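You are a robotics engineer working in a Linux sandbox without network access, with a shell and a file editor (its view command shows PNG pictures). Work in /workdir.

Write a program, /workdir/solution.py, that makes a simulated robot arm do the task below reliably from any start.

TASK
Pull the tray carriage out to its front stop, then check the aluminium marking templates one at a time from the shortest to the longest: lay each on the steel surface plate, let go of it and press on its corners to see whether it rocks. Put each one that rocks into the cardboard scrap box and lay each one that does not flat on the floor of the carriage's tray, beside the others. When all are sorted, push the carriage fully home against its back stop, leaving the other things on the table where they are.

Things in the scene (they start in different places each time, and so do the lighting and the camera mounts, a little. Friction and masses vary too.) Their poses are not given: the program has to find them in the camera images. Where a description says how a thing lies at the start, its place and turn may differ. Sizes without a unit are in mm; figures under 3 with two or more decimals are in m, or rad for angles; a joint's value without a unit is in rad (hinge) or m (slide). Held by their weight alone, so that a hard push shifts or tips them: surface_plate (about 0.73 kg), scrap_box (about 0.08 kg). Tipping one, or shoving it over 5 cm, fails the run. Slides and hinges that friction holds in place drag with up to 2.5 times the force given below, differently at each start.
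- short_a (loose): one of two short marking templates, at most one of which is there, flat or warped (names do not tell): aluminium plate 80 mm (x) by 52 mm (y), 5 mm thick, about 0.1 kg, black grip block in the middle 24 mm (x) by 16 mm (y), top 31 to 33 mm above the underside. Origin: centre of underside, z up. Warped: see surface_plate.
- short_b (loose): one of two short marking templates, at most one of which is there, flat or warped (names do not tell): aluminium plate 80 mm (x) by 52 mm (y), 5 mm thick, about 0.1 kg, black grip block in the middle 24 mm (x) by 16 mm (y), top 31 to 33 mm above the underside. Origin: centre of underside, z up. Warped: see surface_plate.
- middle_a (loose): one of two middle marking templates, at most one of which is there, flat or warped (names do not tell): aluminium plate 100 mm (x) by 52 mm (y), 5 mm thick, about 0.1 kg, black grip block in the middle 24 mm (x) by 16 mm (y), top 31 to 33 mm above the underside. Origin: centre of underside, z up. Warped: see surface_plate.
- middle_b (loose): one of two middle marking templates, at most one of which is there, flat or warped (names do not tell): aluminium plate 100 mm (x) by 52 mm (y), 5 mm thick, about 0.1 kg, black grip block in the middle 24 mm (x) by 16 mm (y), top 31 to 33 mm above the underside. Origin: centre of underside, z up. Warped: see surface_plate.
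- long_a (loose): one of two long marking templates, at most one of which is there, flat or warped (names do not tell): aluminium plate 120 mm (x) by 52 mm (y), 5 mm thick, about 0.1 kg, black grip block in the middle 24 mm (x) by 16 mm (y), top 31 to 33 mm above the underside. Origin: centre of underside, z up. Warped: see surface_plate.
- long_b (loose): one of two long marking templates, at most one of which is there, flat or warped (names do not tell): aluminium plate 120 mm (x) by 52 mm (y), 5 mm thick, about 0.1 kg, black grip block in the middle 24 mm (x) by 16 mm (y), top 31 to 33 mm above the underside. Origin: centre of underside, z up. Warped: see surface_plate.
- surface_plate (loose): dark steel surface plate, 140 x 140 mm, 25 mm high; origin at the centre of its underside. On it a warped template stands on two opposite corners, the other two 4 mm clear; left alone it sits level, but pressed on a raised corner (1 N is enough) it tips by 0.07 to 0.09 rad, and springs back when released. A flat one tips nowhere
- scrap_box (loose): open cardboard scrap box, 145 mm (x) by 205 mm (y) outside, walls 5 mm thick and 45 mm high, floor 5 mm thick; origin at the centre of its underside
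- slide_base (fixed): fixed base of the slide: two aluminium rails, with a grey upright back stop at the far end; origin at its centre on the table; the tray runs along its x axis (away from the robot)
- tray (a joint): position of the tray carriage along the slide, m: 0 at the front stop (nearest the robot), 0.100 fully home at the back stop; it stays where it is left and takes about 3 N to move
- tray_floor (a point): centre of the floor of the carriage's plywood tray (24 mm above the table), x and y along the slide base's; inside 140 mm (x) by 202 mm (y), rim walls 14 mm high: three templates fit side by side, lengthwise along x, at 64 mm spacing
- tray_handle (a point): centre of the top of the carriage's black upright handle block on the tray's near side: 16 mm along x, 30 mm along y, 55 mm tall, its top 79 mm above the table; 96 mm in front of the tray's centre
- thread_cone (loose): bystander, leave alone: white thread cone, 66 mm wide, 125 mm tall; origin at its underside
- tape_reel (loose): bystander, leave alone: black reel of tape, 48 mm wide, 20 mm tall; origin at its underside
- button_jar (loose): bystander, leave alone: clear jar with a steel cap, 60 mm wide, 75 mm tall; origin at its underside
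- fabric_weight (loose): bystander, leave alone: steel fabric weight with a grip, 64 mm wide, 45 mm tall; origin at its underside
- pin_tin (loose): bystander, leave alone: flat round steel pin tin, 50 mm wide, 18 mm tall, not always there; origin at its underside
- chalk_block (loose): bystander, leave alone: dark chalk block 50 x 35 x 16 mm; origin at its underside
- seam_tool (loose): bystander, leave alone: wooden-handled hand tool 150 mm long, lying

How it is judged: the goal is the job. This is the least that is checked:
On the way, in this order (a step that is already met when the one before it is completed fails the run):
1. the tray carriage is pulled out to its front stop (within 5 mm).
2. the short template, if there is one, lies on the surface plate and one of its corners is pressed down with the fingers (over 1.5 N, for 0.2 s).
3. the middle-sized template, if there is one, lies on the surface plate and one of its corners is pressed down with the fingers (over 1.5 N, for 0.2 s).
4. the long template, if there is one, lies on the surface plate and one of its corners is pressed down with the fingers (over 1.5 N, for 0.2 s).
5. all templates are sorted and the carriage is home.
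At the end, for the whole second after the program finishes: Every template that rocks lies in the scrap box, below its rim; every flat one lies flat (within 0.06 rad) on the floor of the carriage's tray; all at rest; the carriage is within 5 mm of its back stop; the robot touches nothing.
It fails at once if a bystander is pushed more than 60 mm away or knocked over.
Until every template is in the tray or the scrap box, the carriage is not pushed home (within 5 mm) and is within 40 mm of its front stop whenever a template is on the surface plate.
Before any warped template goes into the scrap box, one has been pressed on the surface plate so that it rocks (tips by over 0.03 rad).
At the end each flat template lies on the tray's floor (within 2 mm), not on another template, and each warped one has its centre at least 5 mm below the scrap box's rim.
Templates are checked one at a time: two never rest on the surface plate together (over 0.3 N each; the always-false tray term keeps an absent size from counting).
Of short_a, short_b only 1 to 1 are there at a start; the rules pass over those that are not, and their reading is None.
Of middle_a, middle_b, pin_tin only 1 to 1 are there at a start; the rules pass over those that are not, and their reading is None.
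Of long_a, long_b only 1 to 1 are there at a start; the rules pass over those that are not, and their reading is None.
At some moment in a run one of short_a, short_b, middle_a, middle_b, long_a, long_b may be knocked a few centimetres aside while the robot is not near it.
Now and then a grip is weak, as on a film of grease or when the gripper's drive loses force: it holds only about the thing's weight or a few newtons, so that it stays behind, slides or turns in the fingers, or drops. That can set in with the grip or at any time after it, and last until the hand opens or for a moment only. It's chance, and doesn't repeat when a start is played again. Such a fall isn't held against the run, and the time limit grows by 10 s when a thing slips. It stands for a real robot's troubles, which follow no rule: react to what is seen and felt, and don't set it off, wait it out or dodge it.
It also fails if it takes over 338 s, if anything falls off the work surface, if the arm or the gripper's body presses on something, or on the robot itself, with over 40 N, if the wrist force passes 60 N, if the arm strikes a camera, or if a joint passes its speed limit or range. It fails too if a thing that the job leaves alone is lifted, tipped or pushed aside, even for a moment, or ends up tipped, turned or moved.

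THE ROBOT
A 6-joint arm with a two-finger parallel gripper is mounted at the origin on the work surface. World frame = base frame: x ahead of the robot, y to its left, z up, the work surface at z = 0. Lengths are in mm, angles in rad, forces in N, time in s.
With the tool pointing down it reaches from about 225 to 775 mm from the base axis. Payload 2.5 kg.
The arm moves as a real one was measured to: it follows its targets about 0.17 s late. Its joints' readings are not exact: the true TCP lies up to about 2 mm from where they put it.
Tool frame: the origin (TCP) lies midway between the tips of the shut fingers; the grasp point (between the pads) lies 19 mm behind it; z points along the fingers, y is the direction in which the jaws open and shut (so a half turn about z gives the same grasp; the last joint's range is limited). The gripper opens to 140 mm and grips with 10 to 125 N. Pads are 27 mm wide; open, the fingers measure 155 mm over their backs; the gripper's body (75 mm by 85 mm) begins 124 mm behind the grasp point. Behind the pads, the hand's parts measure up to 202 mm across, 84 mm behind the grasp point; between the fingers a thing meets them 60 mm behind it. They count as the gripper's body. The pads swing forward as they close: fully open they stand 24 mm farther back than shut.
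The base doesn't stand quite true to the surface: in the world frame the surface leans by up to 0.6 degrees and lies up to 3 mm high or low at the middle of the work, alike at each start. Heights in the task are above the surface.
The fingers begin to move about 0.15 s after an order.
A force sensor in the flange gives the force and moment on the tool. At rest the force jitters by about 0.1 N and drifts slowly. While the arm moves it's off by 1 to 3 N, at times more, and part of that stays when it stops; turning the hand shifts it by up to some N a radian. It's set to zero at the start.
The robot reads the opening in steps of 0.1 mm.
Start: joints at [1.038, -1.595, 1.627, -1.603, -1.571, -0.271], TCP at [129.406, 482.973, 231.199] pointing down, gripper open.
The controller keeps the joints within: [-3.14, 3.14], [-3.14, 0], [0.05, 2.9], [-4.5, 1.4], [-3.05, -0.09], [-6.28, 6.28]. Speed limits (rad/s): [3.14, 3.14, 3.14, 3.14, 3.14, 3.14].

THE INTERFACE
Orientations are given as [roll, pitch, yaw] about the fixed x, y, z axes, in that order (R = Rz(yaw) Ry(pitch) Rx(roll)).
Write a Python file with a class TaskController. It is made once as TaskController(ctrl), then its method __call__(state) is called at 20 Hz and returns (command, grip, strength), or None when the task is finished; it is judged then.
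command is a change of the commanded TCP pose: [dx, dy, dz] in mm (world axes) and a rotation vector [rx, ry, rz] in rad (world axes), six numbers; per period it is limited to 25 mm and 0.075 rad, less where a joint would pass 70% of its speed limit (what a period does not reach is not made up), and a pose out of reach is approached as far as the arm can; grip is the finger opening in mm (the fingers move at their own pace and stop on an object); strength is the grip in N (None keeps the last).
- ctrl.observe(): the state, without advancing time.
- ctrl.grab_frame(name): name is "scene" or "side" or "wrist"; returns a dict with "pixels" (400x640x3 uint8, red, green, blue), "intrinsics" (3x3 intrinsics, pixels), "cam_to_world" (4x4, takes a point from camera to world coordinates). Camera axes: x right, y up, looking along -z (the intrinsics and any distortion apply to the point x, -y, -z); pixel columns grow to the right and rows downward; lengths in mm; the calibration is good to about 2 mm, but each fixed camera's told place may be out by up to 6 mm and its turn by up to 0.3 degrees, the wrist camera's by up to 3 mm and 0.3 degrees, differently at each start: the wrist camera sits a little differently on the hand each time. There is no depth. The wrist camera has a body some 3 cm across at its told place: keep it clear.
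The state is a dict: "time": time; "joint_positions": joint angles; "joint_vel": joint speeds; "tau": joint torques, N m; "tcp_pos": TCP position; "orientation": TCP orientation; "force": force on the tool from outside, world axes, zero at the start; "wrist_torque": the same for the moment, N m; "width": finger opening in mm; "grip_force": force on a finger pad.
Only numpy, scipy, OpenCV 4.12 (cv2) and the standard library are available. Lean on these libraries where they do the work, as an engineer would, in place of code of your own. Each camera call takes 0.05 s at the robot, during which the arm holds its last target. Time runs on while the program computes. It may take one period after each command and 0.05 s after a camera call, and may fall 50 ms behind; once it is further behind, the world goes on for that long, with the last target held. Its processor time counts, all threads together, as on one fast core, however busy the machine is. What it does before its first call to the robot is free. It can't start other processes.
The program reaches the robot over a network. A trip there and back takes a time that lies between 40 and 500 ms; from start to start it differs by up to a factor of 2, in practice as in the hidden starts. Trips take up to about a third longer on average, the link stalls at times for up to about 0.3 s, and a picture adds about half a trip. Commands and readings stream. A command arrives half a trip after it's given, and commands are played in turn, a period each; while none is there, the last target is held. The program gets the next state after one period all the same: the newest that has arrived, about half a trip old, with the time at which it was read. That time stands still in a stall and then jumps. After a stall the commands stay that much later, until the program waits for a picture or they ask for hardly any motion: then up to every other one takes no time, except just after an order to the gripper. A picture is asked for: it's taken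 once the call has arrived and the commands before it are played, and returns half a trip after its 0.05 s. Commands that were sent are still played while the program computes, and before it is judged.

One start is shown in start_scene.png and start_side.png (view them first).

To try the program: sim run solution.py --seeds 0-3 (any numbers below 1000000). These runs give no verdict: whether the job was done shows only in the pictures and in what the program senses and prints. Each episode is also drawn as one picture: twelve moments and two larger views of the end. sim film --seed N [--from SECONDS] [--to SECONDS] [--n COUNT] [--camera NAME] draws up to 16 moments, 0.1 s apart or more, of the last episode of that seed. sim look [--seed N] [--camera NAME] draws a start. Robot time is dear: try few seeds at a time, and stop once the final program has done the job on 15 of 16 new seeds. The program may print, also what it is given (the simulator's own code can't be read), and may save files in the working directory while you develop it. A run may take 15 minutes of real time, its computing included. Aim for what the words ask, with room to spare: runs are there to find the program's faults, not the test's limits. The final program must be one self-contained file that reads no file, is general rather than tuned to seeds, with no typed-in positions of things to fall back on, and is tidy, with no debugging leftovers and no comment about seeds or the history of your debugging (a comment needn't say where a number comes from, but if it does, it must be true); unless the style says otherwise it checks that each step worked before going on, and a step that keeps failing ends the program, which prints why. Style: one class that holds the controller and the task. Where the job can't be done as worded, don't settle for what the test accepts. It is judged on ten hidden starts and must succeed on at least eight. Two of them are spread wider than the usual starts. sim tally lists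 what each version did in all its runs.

View /workdir/start_scene.png

View /workdir/start_side.png

```bash
cd /workdir; ls -la; sim --help; sim run --help; sim look --help; sim film --help; nproc; python3 -c "import cv2,scipy,numpy;print(cv2.__version__,scipy.__version__,numpy.__version__)"
```

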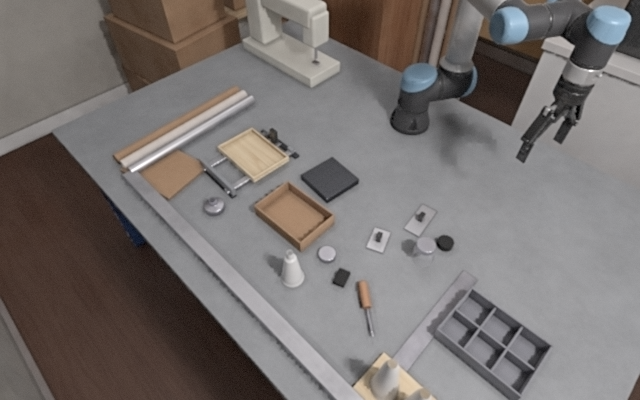

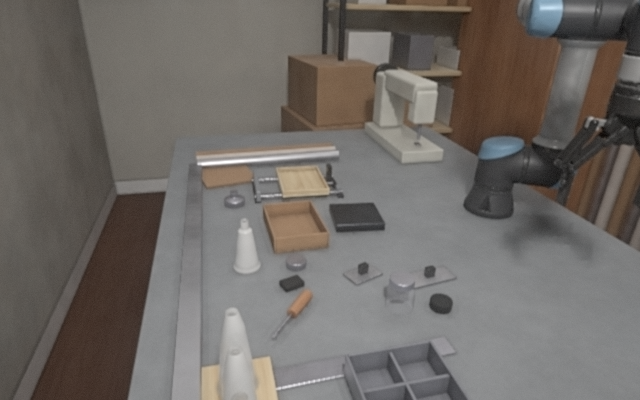

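```text
total 644
drwxr-xr-x  3 agent agent   4096 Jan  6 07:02 .
drwxr-xr-x 23 root  root    4096 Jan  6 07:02 ..
drwxr-xr-x  2 agent agent   4096 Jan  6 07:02 pics
-rw-r--r--  1 agent agent 336295 Jan  1  1970 start_scene.png
-rw-r--r--  1 agent agent 304355 Jan  1  1970 start_side.png
usage: sim [-h] {run,look,film,tally} ...

positional arguments:
  {run,look,film,tally}

options:
  -h, --help            show this help message and exit
usage: sim run [-h] [--seeds SEEDS] [--film] program

positional arguments:
  program

options:
  -h, --help     show this help message and exit
  --seeds SEEDS
  --film
usage: sim look [-h] [--seed SEED] [--camera CAMERA]

options:
  -h, --help       show this help message and exit
  --seed SEED
  --camera CAMERA
usage: sim film [-h] [--seed SEED] [--from START] [--to STOP] [--n N]
                [--camera CAMERA]

options:
  -h, --help       show this help message and exit
  --seed SEED
  --from START
  --to STOP
  --n N
  --camera CAMERA
4
4.12.0 1.16.1 2.3.5
```

```bash
cd /workdir; for s in 0 1 2 3 4 5 6 7; do sim look --seed $s --camera scene; done; sim look --seed 0 --camera wrist; sim look --seed 0; ls pics; sim tally
```

```text
picture: /workdir/pics/look_1.png
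picture: /workdir/pics/look_2.png
picture: /workdir/pics/look_3.png
picture: /workdir/pics/look_4.png
picture: /workdir/pics/look_5.png
picture: /workdir/pics/look_6.png
picture: /workdir/pics/look_7.png
picture: /workdir/pics/look_8.png
picture: /workdir/pics/look_9.png
picture: /workdir/pics/look_10.png
look_1.png
look_10.png
look_2.png
look_3.png
look_4.png
look_5.png
look_6.png
look_7.png
look_8.png
look_9.png
no runs yet
```

```bash
cd /workdir; python3 -c "
import cv2,numpy as np
im=[cv2.imread(f'pics/look_{i}.png') for i in range(1,11)]
print([i.shape for i in im])
cv2.imwrite('m.png',np.vstack([np.hstack(im[i:i+2]) for i in (0,2,4,6)]))
"
```

View /workdir/m.png

View /workdir/pics/look_9.png

```text
[(400, 640, 3), (400, 640, 3), (400, 640, 3), (400, 640, 3), (400, 640, 3), (400, 640, 3), (400, 640, 3), (400, 640, 3), (400, 640, 3), (400, 640, 3)]
```

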